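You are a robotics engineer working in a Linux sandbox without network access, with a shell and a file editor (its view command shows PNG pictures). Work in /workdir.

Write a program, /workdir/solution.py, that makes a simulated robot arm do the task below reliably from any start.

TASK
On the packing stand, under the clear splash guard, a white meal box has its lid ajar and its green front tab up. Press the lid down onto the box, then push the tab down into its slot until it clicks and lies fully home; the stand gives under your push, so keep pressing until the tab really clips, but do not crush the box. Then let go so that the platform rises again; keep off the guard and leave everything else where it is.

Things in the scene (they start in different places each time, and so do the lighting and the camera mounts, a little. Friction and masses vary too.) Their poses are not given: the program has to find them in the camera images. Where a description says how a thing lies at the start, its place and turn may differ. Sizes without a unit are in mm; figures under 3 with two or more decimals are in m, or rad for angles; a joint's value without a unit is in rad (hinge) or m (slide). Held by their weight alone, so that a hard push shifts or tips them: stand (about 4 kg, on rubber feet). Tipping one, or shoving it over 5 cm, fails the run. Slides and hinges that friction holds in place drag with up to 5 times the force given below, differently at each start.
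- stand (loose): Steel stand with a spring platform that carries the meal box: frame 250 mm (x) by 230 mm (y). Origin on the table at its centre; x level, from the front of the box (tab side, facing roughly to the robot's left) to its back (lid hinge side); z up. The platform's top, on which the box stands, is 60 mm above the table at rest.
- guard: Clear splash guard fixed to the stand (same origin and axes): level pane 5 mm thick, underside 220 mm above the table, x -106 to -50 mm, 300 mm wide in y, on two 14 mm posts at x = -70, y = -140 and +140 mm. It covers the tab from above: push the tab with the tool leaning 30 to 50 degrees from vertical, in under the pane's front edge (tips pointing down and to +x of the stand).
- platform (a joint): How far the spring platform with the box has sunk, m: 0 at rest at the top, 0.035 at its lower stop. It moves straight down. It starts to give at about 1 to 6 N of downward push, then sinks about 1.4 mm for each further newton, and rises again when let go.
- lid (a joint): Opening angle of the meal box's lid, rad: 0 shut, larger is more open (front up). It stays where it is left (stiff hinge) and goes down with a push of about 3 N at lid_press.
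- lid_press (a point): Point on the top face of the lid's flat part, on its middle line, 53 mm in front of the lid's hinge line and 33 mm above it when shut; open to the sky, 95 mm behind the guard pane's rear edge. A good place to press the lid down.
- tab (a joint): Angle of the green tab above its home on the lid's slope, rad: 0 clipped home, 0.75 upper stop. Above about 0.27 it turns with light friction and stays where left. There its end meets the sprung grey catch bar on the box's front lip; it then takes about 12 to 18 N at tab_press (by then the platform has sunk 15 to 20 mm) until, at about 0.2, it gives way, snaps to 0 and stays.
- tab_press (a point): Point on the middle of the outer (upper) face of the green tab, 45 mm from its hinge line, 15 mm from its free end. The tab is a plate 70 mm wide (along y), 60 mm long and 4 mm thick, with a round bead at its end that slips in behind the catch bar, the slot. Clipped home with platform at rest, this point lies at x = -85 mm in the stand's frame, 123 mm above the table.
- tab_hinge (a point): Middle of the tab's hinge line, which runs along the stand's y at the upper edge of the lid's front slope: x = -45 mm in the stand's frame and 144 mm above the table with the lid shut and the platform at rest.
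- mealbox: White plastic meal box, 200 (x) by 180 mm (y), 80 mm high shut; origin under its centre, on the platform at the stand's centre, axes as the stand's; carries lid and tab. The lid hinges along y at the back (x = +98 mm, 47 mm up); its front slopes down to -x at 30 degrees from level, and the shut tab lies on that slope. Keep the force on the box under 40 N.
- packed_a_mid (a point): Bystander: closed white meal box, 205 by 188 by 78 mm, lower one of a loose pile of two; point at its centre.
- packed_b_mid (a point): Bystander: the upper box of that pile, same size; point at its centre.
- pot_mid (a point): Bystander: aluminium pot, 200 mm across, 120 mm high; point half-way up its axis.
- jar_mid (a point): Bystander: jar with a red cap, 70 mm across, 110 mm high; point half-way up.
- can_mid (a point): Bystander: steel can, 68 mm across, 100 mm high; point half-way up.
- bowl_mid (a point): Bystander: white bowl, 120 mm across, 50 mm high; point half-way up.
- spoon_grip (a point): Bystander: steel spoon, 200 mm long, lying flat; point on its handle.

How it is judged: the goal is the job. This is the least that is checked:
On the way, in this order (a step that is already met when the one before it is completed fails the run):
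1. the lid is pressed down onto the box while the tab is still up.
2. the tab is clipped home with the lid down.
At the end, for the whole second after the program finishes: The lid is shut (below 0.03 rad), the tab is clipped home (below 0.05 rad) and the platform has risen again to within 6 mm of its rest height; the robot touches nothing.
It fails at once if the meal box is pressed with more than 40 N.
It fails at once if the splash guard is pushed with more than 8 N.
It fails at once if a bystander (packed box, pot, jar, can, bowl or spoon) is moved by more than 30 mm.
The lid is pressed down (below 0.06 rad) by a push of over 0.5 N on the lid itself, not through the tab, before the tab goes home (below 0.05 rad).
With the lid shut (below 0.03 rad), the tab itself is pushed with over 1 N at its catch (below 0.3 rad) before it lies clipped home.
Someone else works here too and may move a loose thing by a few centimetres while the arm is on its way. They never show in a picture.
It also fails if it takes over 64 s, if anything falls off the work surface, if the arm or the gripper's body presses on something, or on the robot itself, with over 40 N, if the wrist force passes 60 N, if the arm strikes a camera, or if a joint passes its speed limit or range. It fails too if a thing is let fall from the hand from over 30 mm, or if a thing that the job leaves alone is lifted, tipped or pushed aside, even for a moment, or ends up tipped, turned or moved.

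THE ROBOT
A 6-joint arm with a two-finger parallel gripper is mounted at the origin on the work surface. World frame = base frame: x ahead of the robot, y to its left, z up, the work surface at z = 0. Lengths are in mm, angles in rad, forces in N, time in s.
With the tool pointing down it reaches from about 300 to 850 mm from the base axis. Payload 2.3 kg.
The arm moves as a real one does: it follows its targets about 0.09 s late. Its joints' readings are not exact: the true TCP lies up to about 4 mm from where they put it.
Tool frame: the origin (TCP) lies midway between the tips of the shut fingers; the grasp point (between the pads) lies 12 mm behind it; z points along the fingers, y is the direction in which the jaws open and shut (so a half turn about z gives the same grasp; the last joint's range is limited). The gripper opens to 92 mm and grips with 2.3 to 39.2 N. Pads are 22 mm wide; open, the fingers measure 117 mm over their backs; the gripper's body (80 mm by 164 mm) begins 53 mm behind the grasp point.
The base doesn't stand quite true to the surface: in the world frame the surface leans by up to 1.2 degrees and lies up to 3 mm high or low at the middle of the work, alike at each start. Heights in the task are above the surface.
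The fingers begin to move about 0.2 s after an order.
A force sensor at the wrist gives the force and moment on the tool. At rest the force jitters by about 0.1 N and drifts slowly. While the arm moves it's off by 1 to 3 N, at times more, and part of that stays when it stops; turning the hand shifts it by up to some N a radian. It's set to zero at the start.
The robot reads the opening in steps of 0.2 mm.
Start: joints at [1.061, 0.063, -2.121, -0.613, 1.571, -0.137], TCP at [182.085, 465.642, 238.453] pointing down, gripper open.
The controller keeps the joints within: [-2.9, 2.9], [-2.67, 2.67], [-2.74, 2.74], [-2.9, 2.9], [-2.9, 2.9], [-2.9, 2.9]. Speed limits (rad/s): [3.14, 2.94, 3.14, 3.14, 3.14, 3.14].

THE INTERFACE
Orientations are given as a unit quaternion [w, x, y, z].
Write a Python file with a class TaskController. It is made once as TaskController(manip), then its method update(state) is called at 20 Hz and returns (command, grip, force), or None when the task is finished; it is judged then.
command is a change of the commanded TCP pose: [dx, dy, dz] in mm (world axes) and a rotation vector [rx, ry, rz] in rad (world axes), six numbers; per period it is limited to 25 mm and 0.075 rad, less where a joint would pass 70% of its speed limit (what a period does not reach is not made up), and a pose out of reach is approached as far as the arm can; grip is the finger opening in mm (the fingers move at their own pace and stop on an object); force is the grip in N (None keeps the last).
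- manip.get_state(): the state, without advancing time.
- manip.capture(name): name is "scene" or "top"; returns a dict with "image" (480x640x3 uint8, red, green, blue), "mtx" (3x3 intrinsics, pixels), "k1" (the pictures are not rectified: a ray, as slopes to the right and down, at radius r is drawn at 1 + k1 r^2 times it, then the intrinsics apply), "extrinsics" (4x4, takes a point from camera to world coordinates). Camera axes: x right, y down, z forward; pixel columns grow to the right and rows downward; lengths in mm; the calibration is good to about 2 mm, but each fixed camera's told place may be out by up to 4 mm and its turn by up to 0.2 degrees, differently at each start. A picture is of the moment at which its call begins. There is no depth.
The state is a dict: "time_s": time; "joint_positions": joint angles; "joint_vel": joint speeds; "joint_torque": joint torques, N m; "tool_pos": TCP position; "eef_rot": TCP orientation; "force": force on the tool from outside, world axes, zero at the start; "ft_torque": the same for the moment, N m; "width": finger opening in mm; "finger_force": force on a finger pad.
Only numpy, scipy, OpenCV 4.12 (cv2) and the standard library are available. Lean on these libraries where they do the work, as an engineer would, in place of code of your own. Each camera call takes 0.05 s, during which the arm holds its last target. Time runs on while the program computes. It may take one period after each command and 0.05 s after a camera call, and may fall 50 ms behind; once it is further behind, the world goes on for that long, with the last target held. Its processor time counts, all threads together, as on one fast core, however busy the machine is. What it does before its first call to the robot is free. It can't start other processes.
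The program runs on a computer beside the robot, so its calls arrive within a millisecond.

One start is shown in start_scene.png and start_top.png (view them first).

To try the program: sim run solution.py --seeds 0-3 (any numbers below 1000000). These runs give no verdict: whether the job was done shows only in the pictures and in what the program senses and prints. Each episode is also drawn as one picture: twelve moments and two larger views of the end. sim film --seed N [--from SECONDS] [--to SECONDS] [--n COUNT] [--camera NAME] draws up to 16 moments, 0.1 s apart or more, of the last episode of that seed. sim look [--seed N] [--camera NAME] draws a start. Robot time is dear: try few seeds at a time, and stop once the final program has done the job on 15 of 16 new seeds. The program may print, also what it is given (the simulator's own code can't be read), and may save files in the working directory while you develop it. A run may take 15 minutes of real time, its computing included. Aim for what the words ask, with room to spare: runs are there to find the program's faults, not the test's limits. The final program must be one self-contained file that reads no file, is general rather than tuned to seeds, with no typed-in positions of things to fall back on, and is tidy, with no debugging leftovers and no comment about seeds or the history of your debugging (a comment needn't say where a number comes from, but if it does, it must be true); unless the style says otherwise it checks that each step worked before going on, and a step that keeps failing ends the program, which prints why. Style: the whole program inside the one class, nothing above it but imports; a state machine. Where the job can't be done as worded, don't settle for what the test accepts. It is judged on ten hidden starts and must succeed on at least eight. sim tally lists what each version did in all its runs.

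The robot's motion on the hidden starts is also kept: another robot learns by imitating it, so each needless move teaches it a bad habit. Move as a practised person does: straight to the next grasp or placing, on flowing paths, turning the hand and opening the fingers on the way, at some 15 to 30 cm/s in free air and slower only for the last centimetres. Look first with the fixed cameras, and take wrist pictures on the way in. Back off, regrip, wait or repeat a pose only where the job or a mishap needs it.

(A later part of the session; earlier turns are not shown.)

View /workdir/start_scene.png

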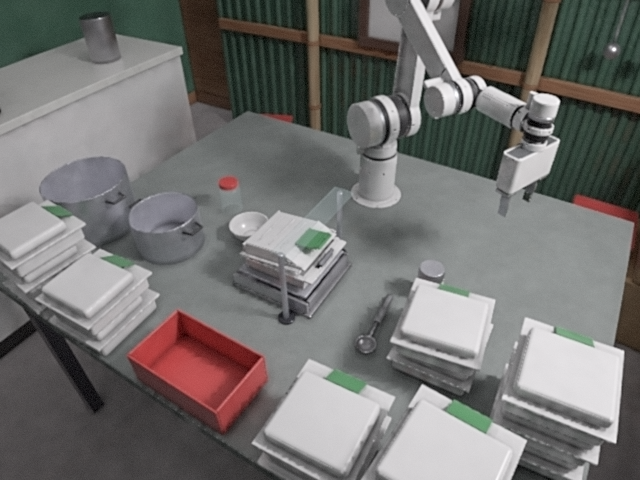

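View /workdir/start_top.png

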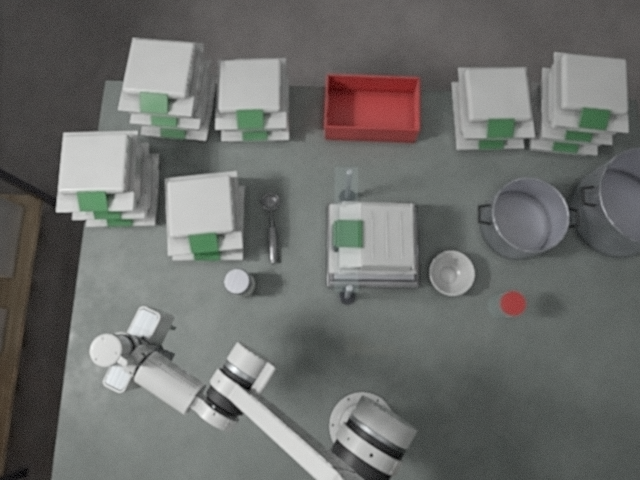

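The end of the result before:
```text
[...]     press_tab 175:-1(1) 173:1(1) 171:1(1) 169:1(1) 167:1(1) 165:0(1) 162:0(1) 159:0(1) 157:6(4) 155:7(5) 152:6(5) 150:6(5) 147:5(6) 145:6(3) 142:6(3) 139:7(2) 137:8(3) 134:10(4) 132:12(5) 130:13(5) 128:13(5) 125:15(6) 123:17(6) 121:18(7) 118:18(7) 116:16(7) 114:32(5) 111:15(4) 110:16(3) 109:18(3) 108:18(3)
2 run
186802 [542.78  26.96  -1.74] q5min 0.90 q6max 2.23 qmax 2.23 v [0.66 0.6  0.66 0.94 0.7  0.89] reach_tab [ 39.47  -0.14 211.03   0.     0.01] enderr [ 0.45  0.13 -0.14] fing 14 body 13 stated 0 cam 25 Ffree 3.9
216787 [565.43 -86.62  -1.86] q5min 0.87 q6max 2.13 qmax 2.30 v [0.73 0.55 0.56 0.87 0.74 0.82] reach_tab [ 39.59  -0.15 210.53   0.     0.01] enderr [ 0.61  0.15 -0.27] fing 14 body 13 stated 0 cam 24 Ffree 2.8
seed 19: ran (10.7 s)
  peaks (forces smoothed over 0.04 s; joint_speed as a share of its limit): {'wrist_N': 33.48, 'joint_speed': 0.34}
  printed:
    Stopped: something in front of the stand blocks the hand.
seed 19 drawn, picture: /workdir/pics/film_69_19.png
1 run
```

```bash
cd /workdir; sim run solution.py --seeds 200-215 | tee final.txt | grep -v drawn; python3 - <<'E'
import cv2,re,numpy as np
fs=re.findall(r'picture: (\S+)',open('/workdir/final.txt').read());print(len(fs))
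T=[]
for f in fs:
    im=cv2.imread(f);a=im[675+110:675+330,190:470];b=im[675+130:675+350,600+140:600+420]
    t=cv2.resize(np.hstack([a,b]),None,fx=1.7,fy=1.7,interpolation=cv2.INTER_CUBIC);cv2.putText(t,f[-7:-4],(5,25),0,.9,(0,255,255),2);T.append(t)
for k in range(0,len(T),8):
    U=(T[k:k+8]+[T[0]*0]*8)[:8];cv2.imwrite(f'/workdir/end{k//8}.png',np.vstack([np.hstack(U[i:i+2]) for i in range(0,8,2)]))
E
```

```text
seed 200: ran (12.15 s)
  peaks (forces smoothed over 0.04 s; joint_speed as a share of its limit): {'wrist_N': 20.49, 'joint_speed': 0.54}
  printed:
    Done: the lid is shut, the tab is home and the platform is up.
seed 201: ran (11.4 s, 0.05 s of it while the program computed)
  peaks (forces smoothed over 0.04 s; joint_speed as a share of its limit): {'wrist_N': 20.38, 'joint_speed': 0.3}
  printed:
    Done: the lid is shut, the tab is home and the platform is up.
seed 202: ran (11.47 s, 0.07 s of it while the program computed)
  peaks (forces smoothed over 0.04 s; joint_speed as a share of its limit): {'wrist_N': 20.84, 'joint_speed': 0.28}
  printed:
    Done: the lid is shut, the tab is home and the platform is up.
seed 203: ran (11.65 s)
  peaks (forces smoothed over 0.04 s; joint_speed as a share of its limit): {'wrist_N': 21.07, 'joint_speed': 0.36}
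  printed:
    Done: the lid is shut, the tab is home and the platform is up.
seed 204: ran (11.25 s)
  peaks (forces smoothed over 0.04 s; joint_speed as a share of its limit): {'wrist_N': 20.42, 'joint_speed': 0.32}
  printed:
    Done: the lid is shut, the tab is home and the platform is up.
seed 205: ran (11.4 s)
  peaks (forces smoothed over 0.04 s; joint_speed as a share of its limit): {'wrist_N': 19.84, 'joint_speed': 0.31}
  printed:
    Done: the lid is shut, the tab is home and the platform is up.
seed 206: ran (11.6 s)
  peaks (forces smoothed over 0.04 s; joint_speed as a share of its limit): {'wrist_N': 20.08, 'joint_speed': 0.53}
  printed:
    Done: the lid is shut, the tab is home and the platform is up.
seed 207: ran (11.61 s, 0.06 s of it while the program computed)
  peaks (forces smoothed over 0.04 s; joint_speed as a share of its limit): {'wrist_N': 21.37, 'joint_speed': 0.27}
  printed:
    Done: the lid is shut, the tab is home and the platform is up.
seed 208: ran (11.55 s)
  peaks (forces smoothed over 0.04 s; joint_speed as a share of its limit): {'wrist_N': 21.51, 'joint_speed': 0.27}
  printed:
    Done: the lid is shut, the tab is home and the platform is up.
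seed 209: ran (11.85 s)
  peaks (forces smoothed over 0.04 s; joint_speed as a share of its limit): {'wrist_N': 20.99, 'joint_speed': 0.32}
  printed:
    Done: the lid is shut, the tab is home and the platform is up.
seed 210: ran (12.1 s)
  peaks (forces smoothed over 0.04 s; joint_speed as a share of its limit): {'wrist_N': 20.21, 'joint_speed': 0.47}
  printed:
    Done: the lid is shut, the tab is home and the platform is up.
seed 211: ran (11.62 s, 0.07 s of it while the program computed)
  peaks (forces smoothed over 0.04 s; joint_speed as a share of its limit): {'wrist_N': 21.2, 'joint_speed': 0.26}
  printed:
    Done: the lid is shut, the tab is home and the platform is up.
seed 212: ran (11.9 s)
  peaks (forces smoothed over 0.04 s; joint_speed as a share of its limit): {'wrist_N': 21.41, 'joint_speed': 0.32}
  printed:
    Done: the lid is shut, the tab is home and the platform is up.
seed 213: ran (11.65 s)
  peaks (forces smoothed over 0.04 s; joint_speed as a share of its limit): {'wrist_N': 19.98, 'joint_speed': 0.26}
  printed:
    Done: the lid is shut, the tab is home and the platform is up.
seed 214: ran (11.51 s, 0.06 s of it while the program computed)
  peaks (forces smoothed over 0.04 s; joint_speed as a share of its limit): {'wrist_N': 20.12, 'joint_speed': 0.33}
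  printed:
    Done: the lid is shut, the tab is home and the platform is up.
seed 215: ran (12.05 s)
  peaks (forces smoothed over 0.04 s; joint_speed as a share of its limit): {'wrist_N': 20.86, 'joint_speed': 0.43}
  printed:
    Done: the lid is shut, the tab is home and the platform is up.
16 run
16
```

View /workdir/end0.png

View /workdir/end1.png

```bash
cd /workdir; sim tally | tail -30; sed -n 305,460p solution.py
```

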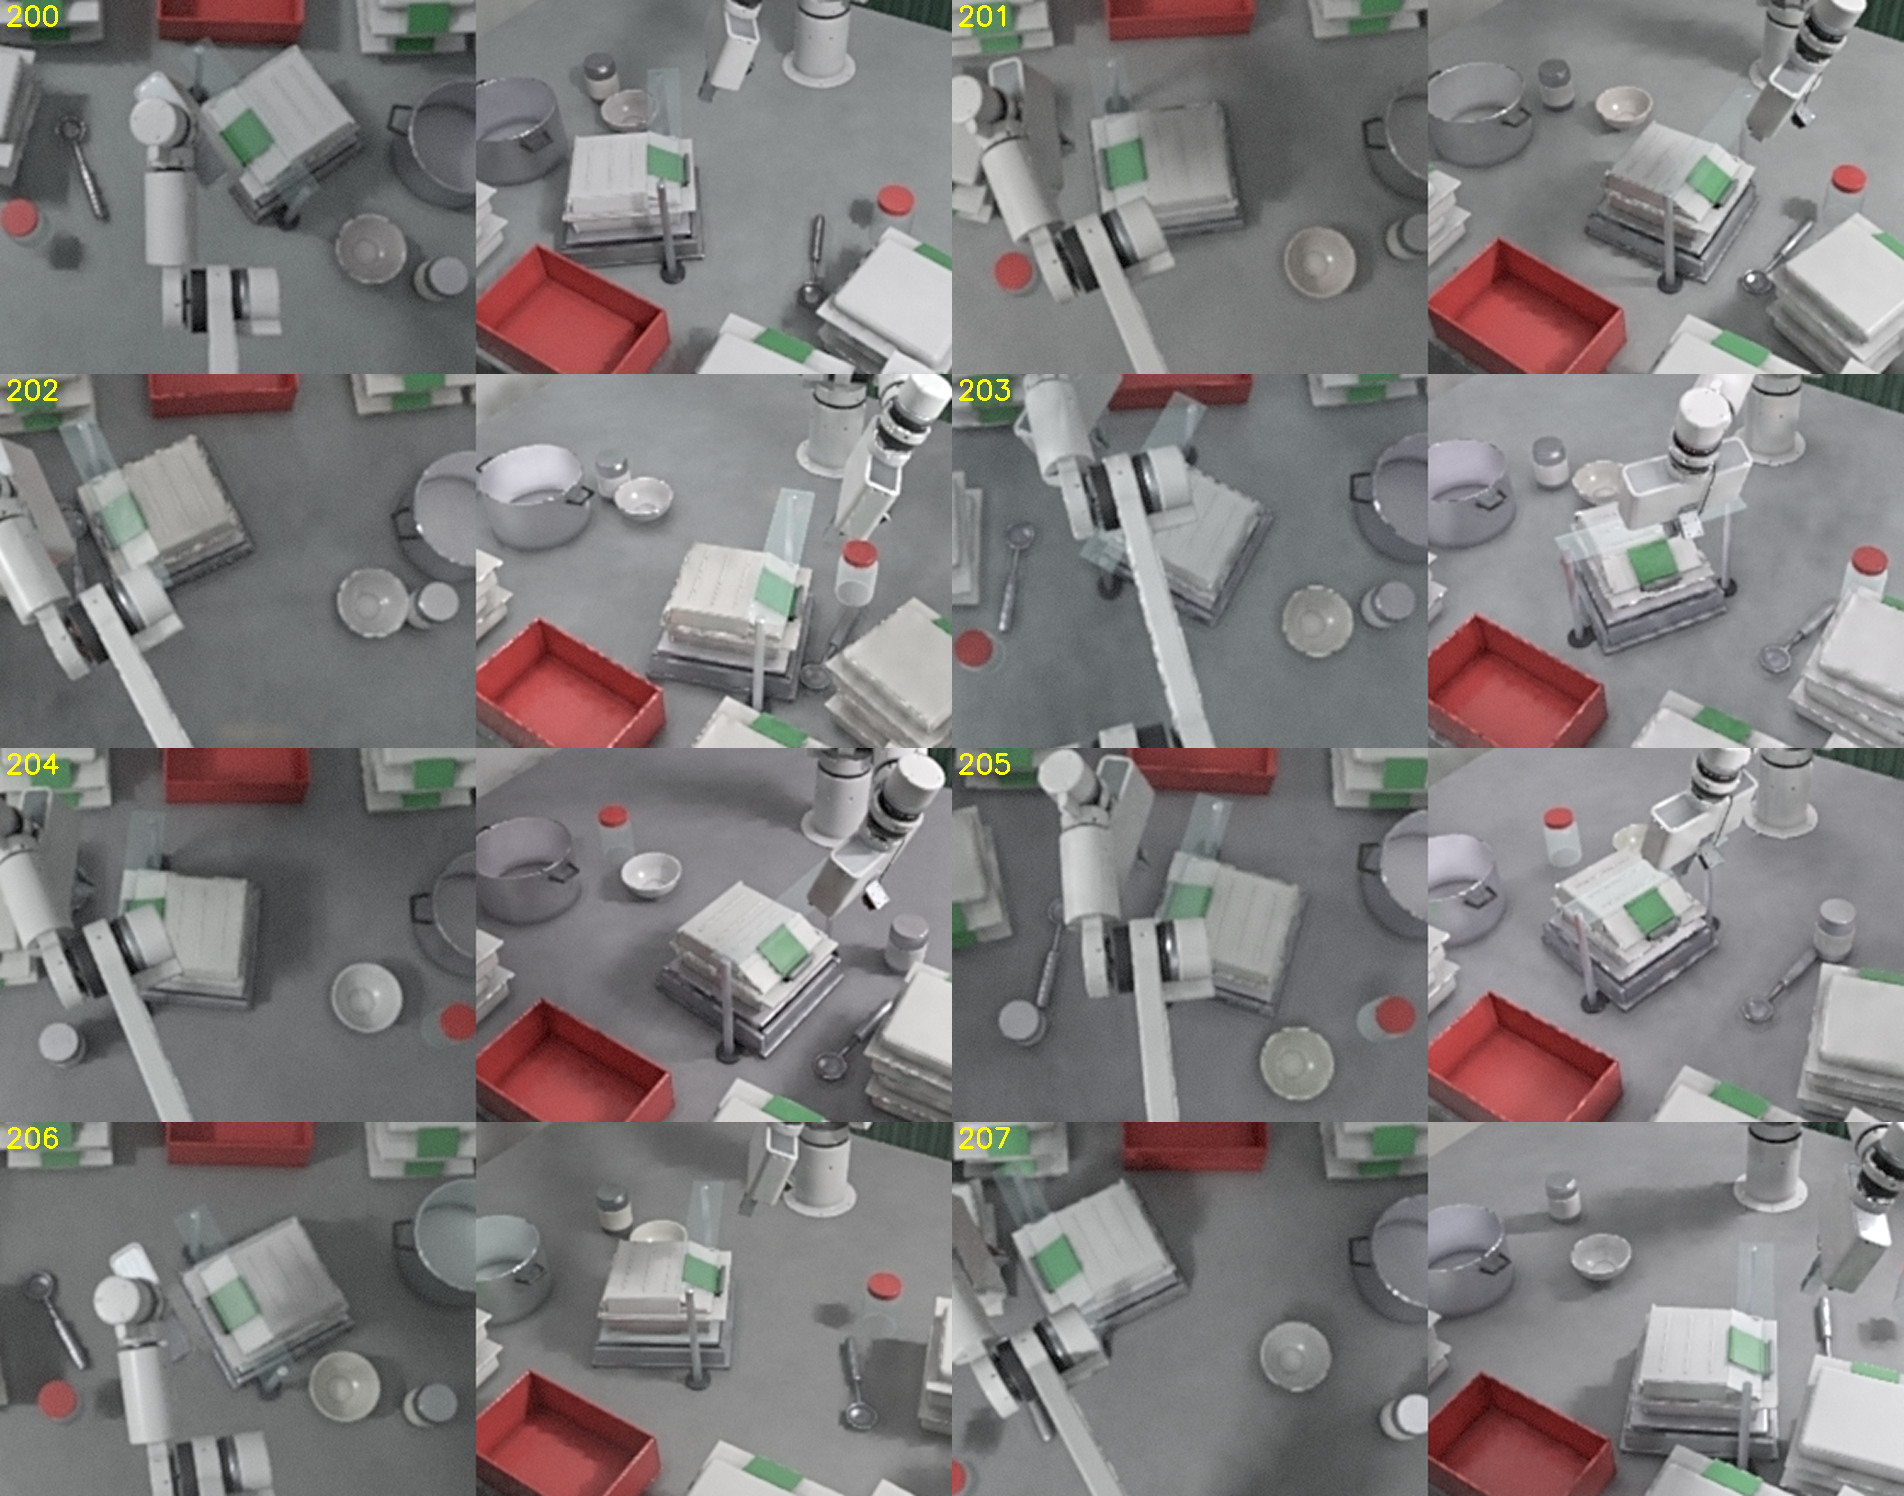

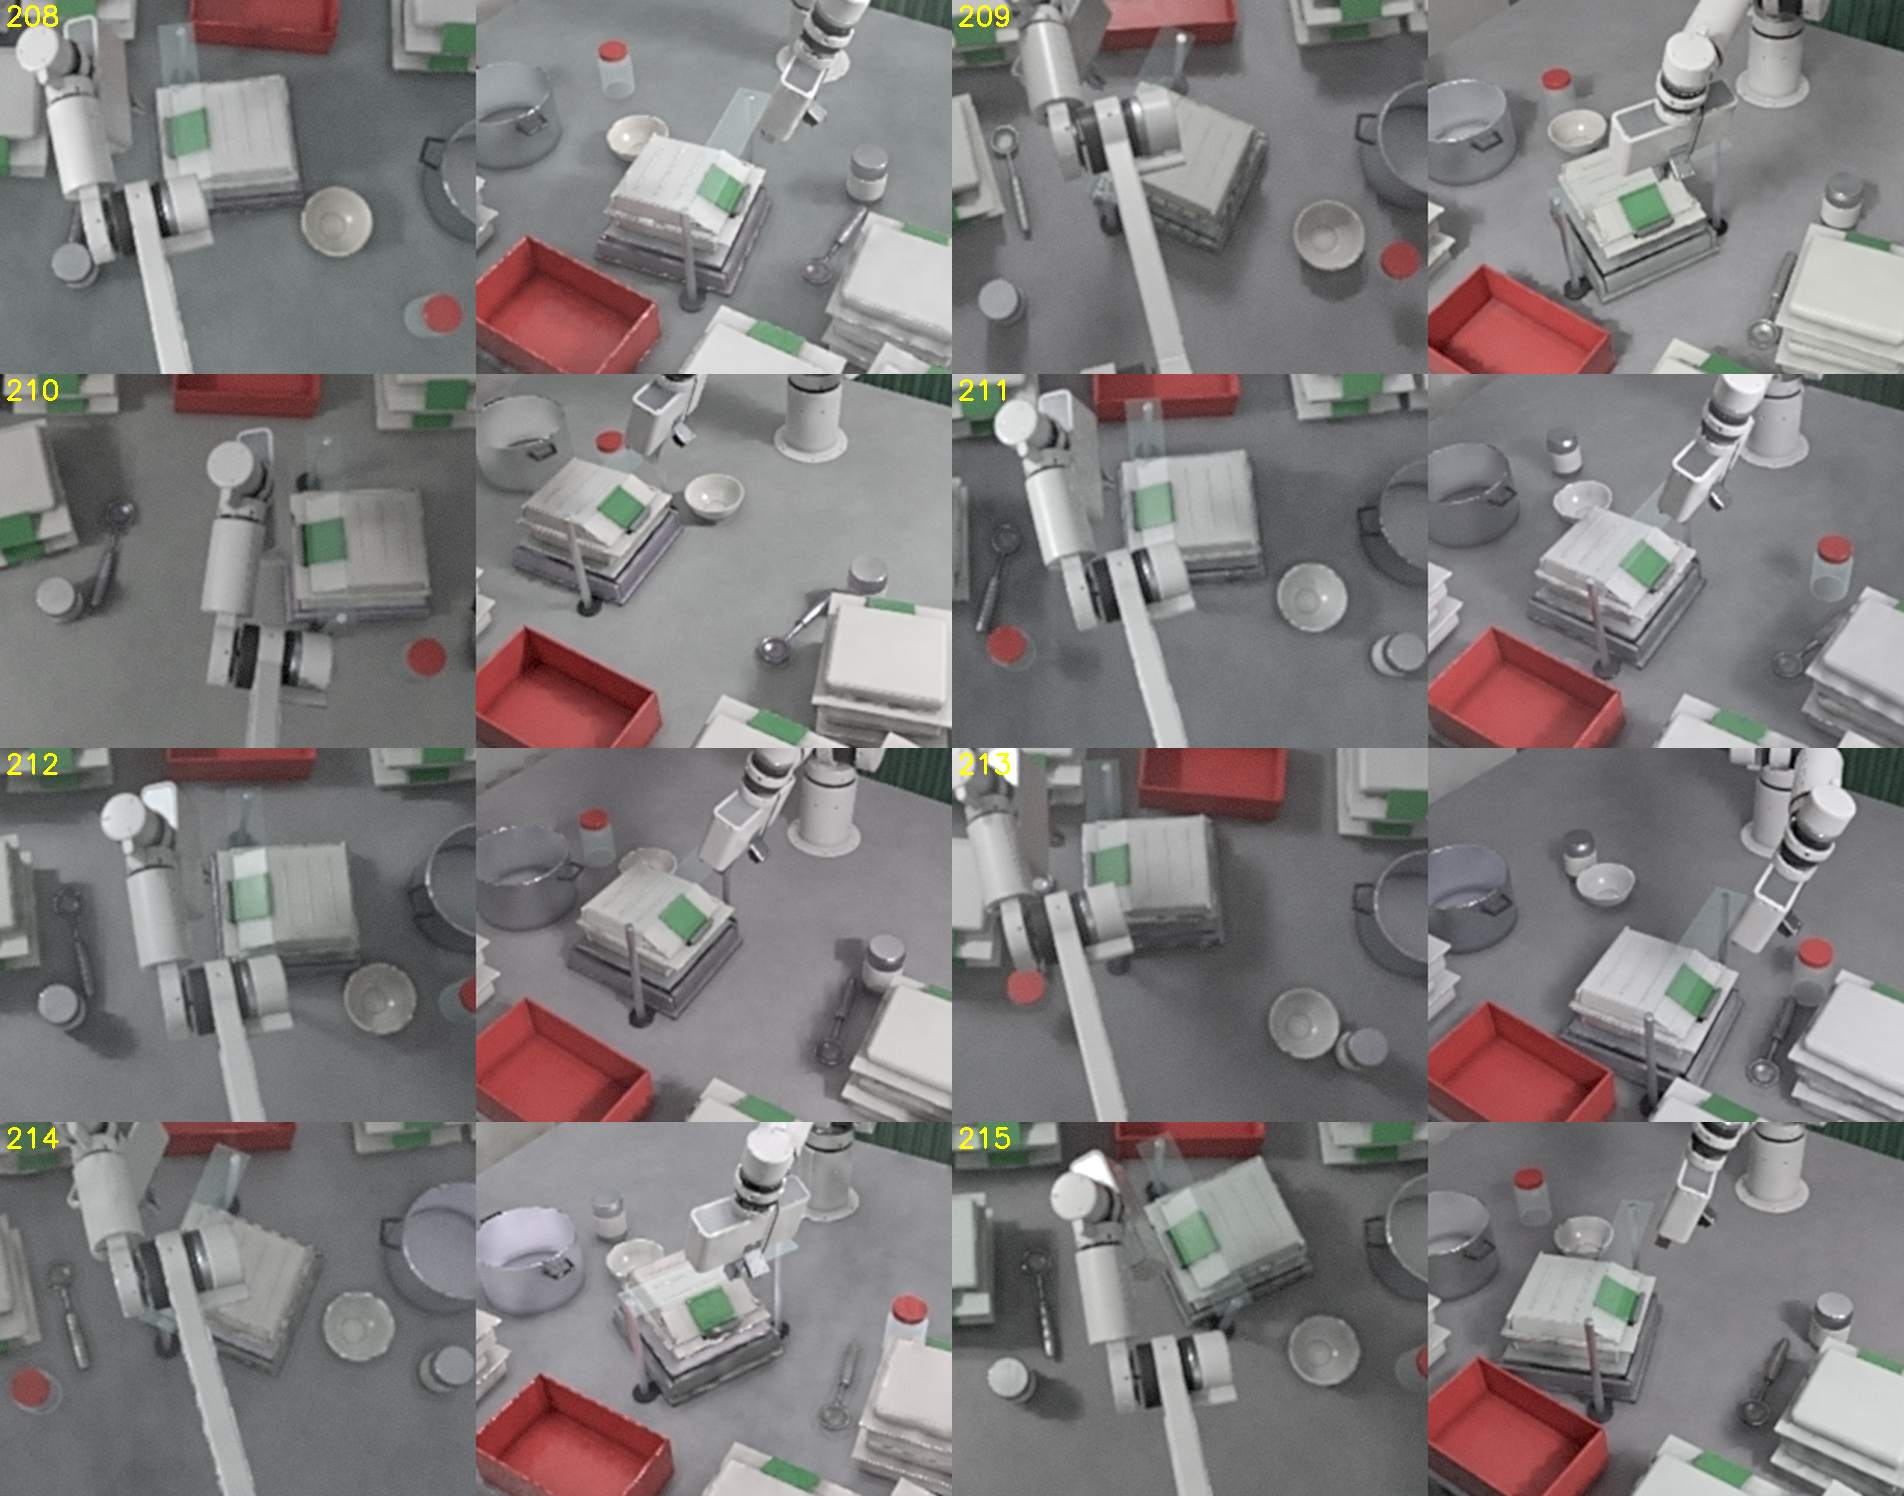

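```text
version 1, cap.py: 8 runs, on seeds 0-7; peak wrist force 0 N, highest fall 0 mm, largest shift of a thing to be left alone 0 mm
version 2, grip.py: 1 runs, on seeds 0; peak wrist force 0 N, highest fall 0 mm, largest shift of a thing to be left alone 0 mm
version 3, dev.py: 2 runs, on seeds 1-2; peak wrist force 30 N, highest fall 0 mm, largest shift of a thing to be left alone 0 mm
version 4, dev.py: 4 runs, on seeds 2-5; peak wrist force 25 N, highest fall 0 mm, largest shift of a thing to be left alone 0 mm
version 5, dev.py: 6 runs, on seeds 3,5-9; peak wrist force 24 N, highest fall 0 mm, largest shift of a thing to be left alone 0 mm
version 6, cap.py: 32 runs, on seeds 10-41; peak wrist force 0 N, highest fall 0 mm, largest shift of a thing to be left alone 0 mm
version 7, probe.py: 1 runs, on seeds 6; peak wrist force 21 N, highest fall 0 mm, largest shift of a thing to be left alone 0 mm
version 8, dev.py: 4 runs, on seeds 11-12,19,40; peak wrist force 33 N, highest fall 0 mm, largest shift of a thing to be left alone 2 mm
version 9, dev.py: 8 runs, on seeds 12,100-106; peak wrist force 22 N, highest fall 0 mm, largest shift of a thing to be left alone 0 mm
version 10, moved.py: 2 runs, on seeds 3,6; peak wrist force 21 N, highest fall 0 mm, largest shift of a thing to be left alone 0 mm
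version 11, solution.py as it stands: 17 runs, on seeds 19,200-215; peak wrist force 34 N, highest fall 0 mm, largest shift of a thing to be left alone 1 mm
    # A pose is (x, y, z, turn, lean): the TCP in the stand's frame, the hand's turn about
    # the vertical and its lean. At turn 0 the camera bracket on the hand is on the side
    # of -x, so that it hangs below the leaning hand, away from the guard.

    def world_pose(self, fit, poses):
        """The TCP's position and rotation in the world, for one pose or for an array of them."""
        turn, lean = poses[..., 3], poses[..., 4]
        angles = np.stack([fit[self.YAW] + turn, -lean, np.full_like(lean, np.pi)], axis=-1)
        return self.to_world(fit, poses[..., :3]), Rotation.from_euler("ZYX", angles)

    def joint_angles(self, poses):
        """The joint angles, elbow up, for an array of poses that the arm must be able to reach."""
        positions, rotations = self.world_pose(self.fit, poses)
        wrist = positions - rotations.apply([0, 0, self.TOOL_LENGTH])
        q1 = (np.arctan2(wrist[:, 1], wrist[:, 0])
              - np.arcsin(self.SIDE_OFFSET / np.hypot(wrist[:, 0], wrist[:, 1])))
        to_arm = Rotation.from_euler("z", -q1[:, None])
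        wrist, axes = to_arm.apply(wrist), (to_arm * rotations).as_matrix()
        tool_x, tool_z = axes[..., 0], axes[..., 2]
        pitch = np.arctan2(-tool_z[:, 2], tool_z[:, 0])
        link = np.column_stack([np.sin(pitch), np.zeros_like(pitch), np.cos(pitch)])
        out, _, up = (wrist - self.WRIST_LINK * link - [0, 0, self.SHOULDER_HEIGHT]).T
        upper, fore = self.UPPER_ARM, self.FOREARM
        elbow = (out ** 2 + up ** 2 - upper ** 2 - fore ** 2) / (2 * upper * fore)
        q3 = -np.arccos(elbow.clip(-1, 1))
        q2 = np.arctan2(out, up) + np.arctan2(fore * np.sin(q3), upper + fore * np.cos(q3))
        q6 = np.arctan2((tool_x * np.cross(tool_z, link)).sum(1), (tool_x * link).sum(1))
        joints = np.column_stack([q1, q2, q3, pitch - q2 + q3, np.arccos(-tool_z[:, 1]), q6])
        if elbow.max() >= 1 or (np.abs(joints) > self.JOINT_RANGES).any():
            raise self.Failure("the arm cannot reach the stand where it lies")
        return joints

    def move_to(self, pose):
        """The command for a pose; the frame it is taken in glides after the latest fit."""
        self.aim_rate += 0.12 * (self.fit - self.aim) - 0.6 * self.aim_rate
        self.aim += self.aim_rate
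        self.pose = np.array(pose, float)
        position, rotation = self.world_pose(self.aim, self.pose)
        step, turn = position - self.position, (rotation * self.rotation.inv()).as_rotvec()
        step *= 24 / max(24, np.linalg.norm(step))
        turn *= 0.074 / max(0.074, np.linalg.norm(turn))
        self.position = self.position + step
        self.rotation = Rotation.from_rotvec(turn) * self.rotation
        return np.concatenate([step, turn])

    def path(self, corners, end_speed=0.0):
        """One pose per period along a smooth curve from the present pose past the corners."""
        corners = np.vstack([self.pose, corners])
        degree = min(3, len(corners) - 1)
        knots = np.pad(np.linspace(0, 1, len(corners) - degree + 1), degree, mode="edge")
        poses = BSpline(knots, corners, degree)(np.linspace(0, 1, 300))

        # The hand's turning and the joints' count as travel, so that all keep to their speeds.
        steps = np.diff(poses, axis=0)
        joint_steps = np.abs(np.diff(self.joint_angles(poses), axis=0)).max(axis=1)
        lengths = 1e-6 + np.max([np.linalg.norm(steps[:, :3], axis=1),
                                 np.linalg.norm(steps[:, 3:], axis=1) * self.SPEED / self.TURN_SPEED,
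                                 joint_steps * self.SPEED / self.JOINT_SPEED], axis=0)

        # Squared speeds, limited in the bends and by the acceleration from either end.
        bends = np.linalg.norm(np.diff(steps[:, :3] / lengths[:, None], axis=0), axis=1) / lengths[1:]
        limits = np.minimum(self.SPEED ** 2, self.ACCELERATION / (bends + 1e-9))
        limits = np.concatenate([[0], limits, [end_speed ** 2]])
        gain = 2 * self.ACCELERATION * np.append(0, np.cumsum(lengths))
        rising = np.minimum.accumulate(limits - gain) + gain
        falling = np.minimum.accumulate((limits + gain)[::-1])[::-1] - gain
        speeds = np.sqrt(np.maximum(np.minimum(rising, falling), 0))
        times = np.append(0, np.cumsum(2 * lengths / (speeds[1:] + speeds[:-1])))
        ticks = np.linspace(0, times[-1], int(times[-1] / self.PERIOD) + 2)[1:]
        return np.column_stack([np.interp(ticks, times, column) for column in poses.T])

    def follow(self, poses, leaving=False):
        """Moves along poses, and gives up at a knock unless it is leaving a push."""
        for pose in poses:
            if not leaving and np.linalg.norm(self.state["force"]) > self.BUMP_FORCE:
                raise self.Failure("the hand ran into something")
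            yield self.move_to(pose)

    def hold(self, periods):
        for _ in range(periods):
            yield self.move_to(self.pose)

    def push(self, pose_at, limit, depth, click_below=-np.inf):
        """Pushes down along pose_at(sunk) and returns what ended it: force, depth or click.

        A click is a fall of the force against what the platform's spring alone would give;
        it is listened for below the height click_below. The fingertips grip what they touch,
        so the hand yields to sideways force, but never towards +x: that would work against
        the lid's hinge and bring it nearer to the guard.
        """
        zero = np.median(self.forces, axis=0)
        to_stand = Rotation.from_euler("z", -self.fit[self.YAW])
        give, sunk, peak, clicked = np.zeros(5), 0.0, -np.inf, False
        while sunk < depth:
            force = to_stand.apply(self.state["force"] - zero)
            # One high reading alone is the platform springing back at the click.
            if min(self.forces[-1][2], self.forces[-2][2]) - zero[2] > limit:
                return "click" if clicked else "force"
            height = self.to_stand(self.state["tool_pos"])[2]
            if height < click_below:
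                load = force[2] + self.PLATFORM_STIFFNESS * height
                peak = max(peak, load)
                if not clicked and load < peak - self.CLICK_DROP:
                    depth, clicked = sunk + self.SEATING, True
            # The arm follows late, so the push slows as the force nears its limit.
            sunk += self.PERIOD * np.clip(4.5 * (limit - force[2]), 8, self.TOUCH_SPEED)
            give[:2] = np.clip(give[:2] + self.GIVE_RATE * force[:2],
                               -self.GIVE_LIMIT, [0, self.GIVE_LIMIT])
            yield self.move_to(pose_at(sunk) + give)
        return "click" if clicked else "depth"

    def leaning(self, x, z, degrees):
        """The leaning pose that puts the lower edge of the fingertips at (x, z)."""
        lean = np.radians(degrees)
        return np.array([x + self.HALF_PAD * np.cos(lean), 0, z + self.HALF_PAD * np.sin(lean), 0, lean])

    # ------------------------------------------------------------------ states

    def run(self):
        step = self.find
        try:
            while step is not None:
                step = yield from step()
        except self.Failure as failure:
            print(f"Stopped: {failure}.")

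    def count_failure(self, reason):
        self.tries[reason] = self.tries.get(reason, 0) + 1
        if self.tries[reason] >= self.TRIES:
            raise self.Failure(reason)
        print(f"Trying again: {reason}.")

    def find(self):
        self.fit = self.search()
        if self.fit is None:
            self.count_failure("the box on the stand was not found")
            yield np.zeros(6)
            return self.find
        self.aim, self.aim_rate = self.fit.copy(), np.zeros_like(self.fit)
        # Only the clockwise way round keeps the last joint within its range.
        turn = (self.rotation.as_euler("ZYX")[0] - self.fit[self.YAW]) % (2 * np.pi)
        self.pose = np.append(self.to_stand(self.position), [turn, 0])
        return self.reach_lid

    def reach_lid(self):
        """Arcs over the guard to just above the lid, turning the hand on the way."""
        x, _, z = self.articulate(self.fit, self.LID, self.LID_PRESS)
        above = np.array([x, 0, 290, 0, 0])
        corners = [(x, 0, z + 70, 0, 0), (x, 0, z + 12, 0, 0)]
        if self.pose[0] < 0:
            corners[:0] = [self.pose + share * (above - self.pose) for share in (0.3, 0.7, 1)]
            corners[0][2] = corners[1][2] = above[2]
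        poses = self.path(corners, self.TOUCH_SPEED)
        yield from self.follow(poses[:-15])
        if not self.glance():
            yield from self.find_again()
```

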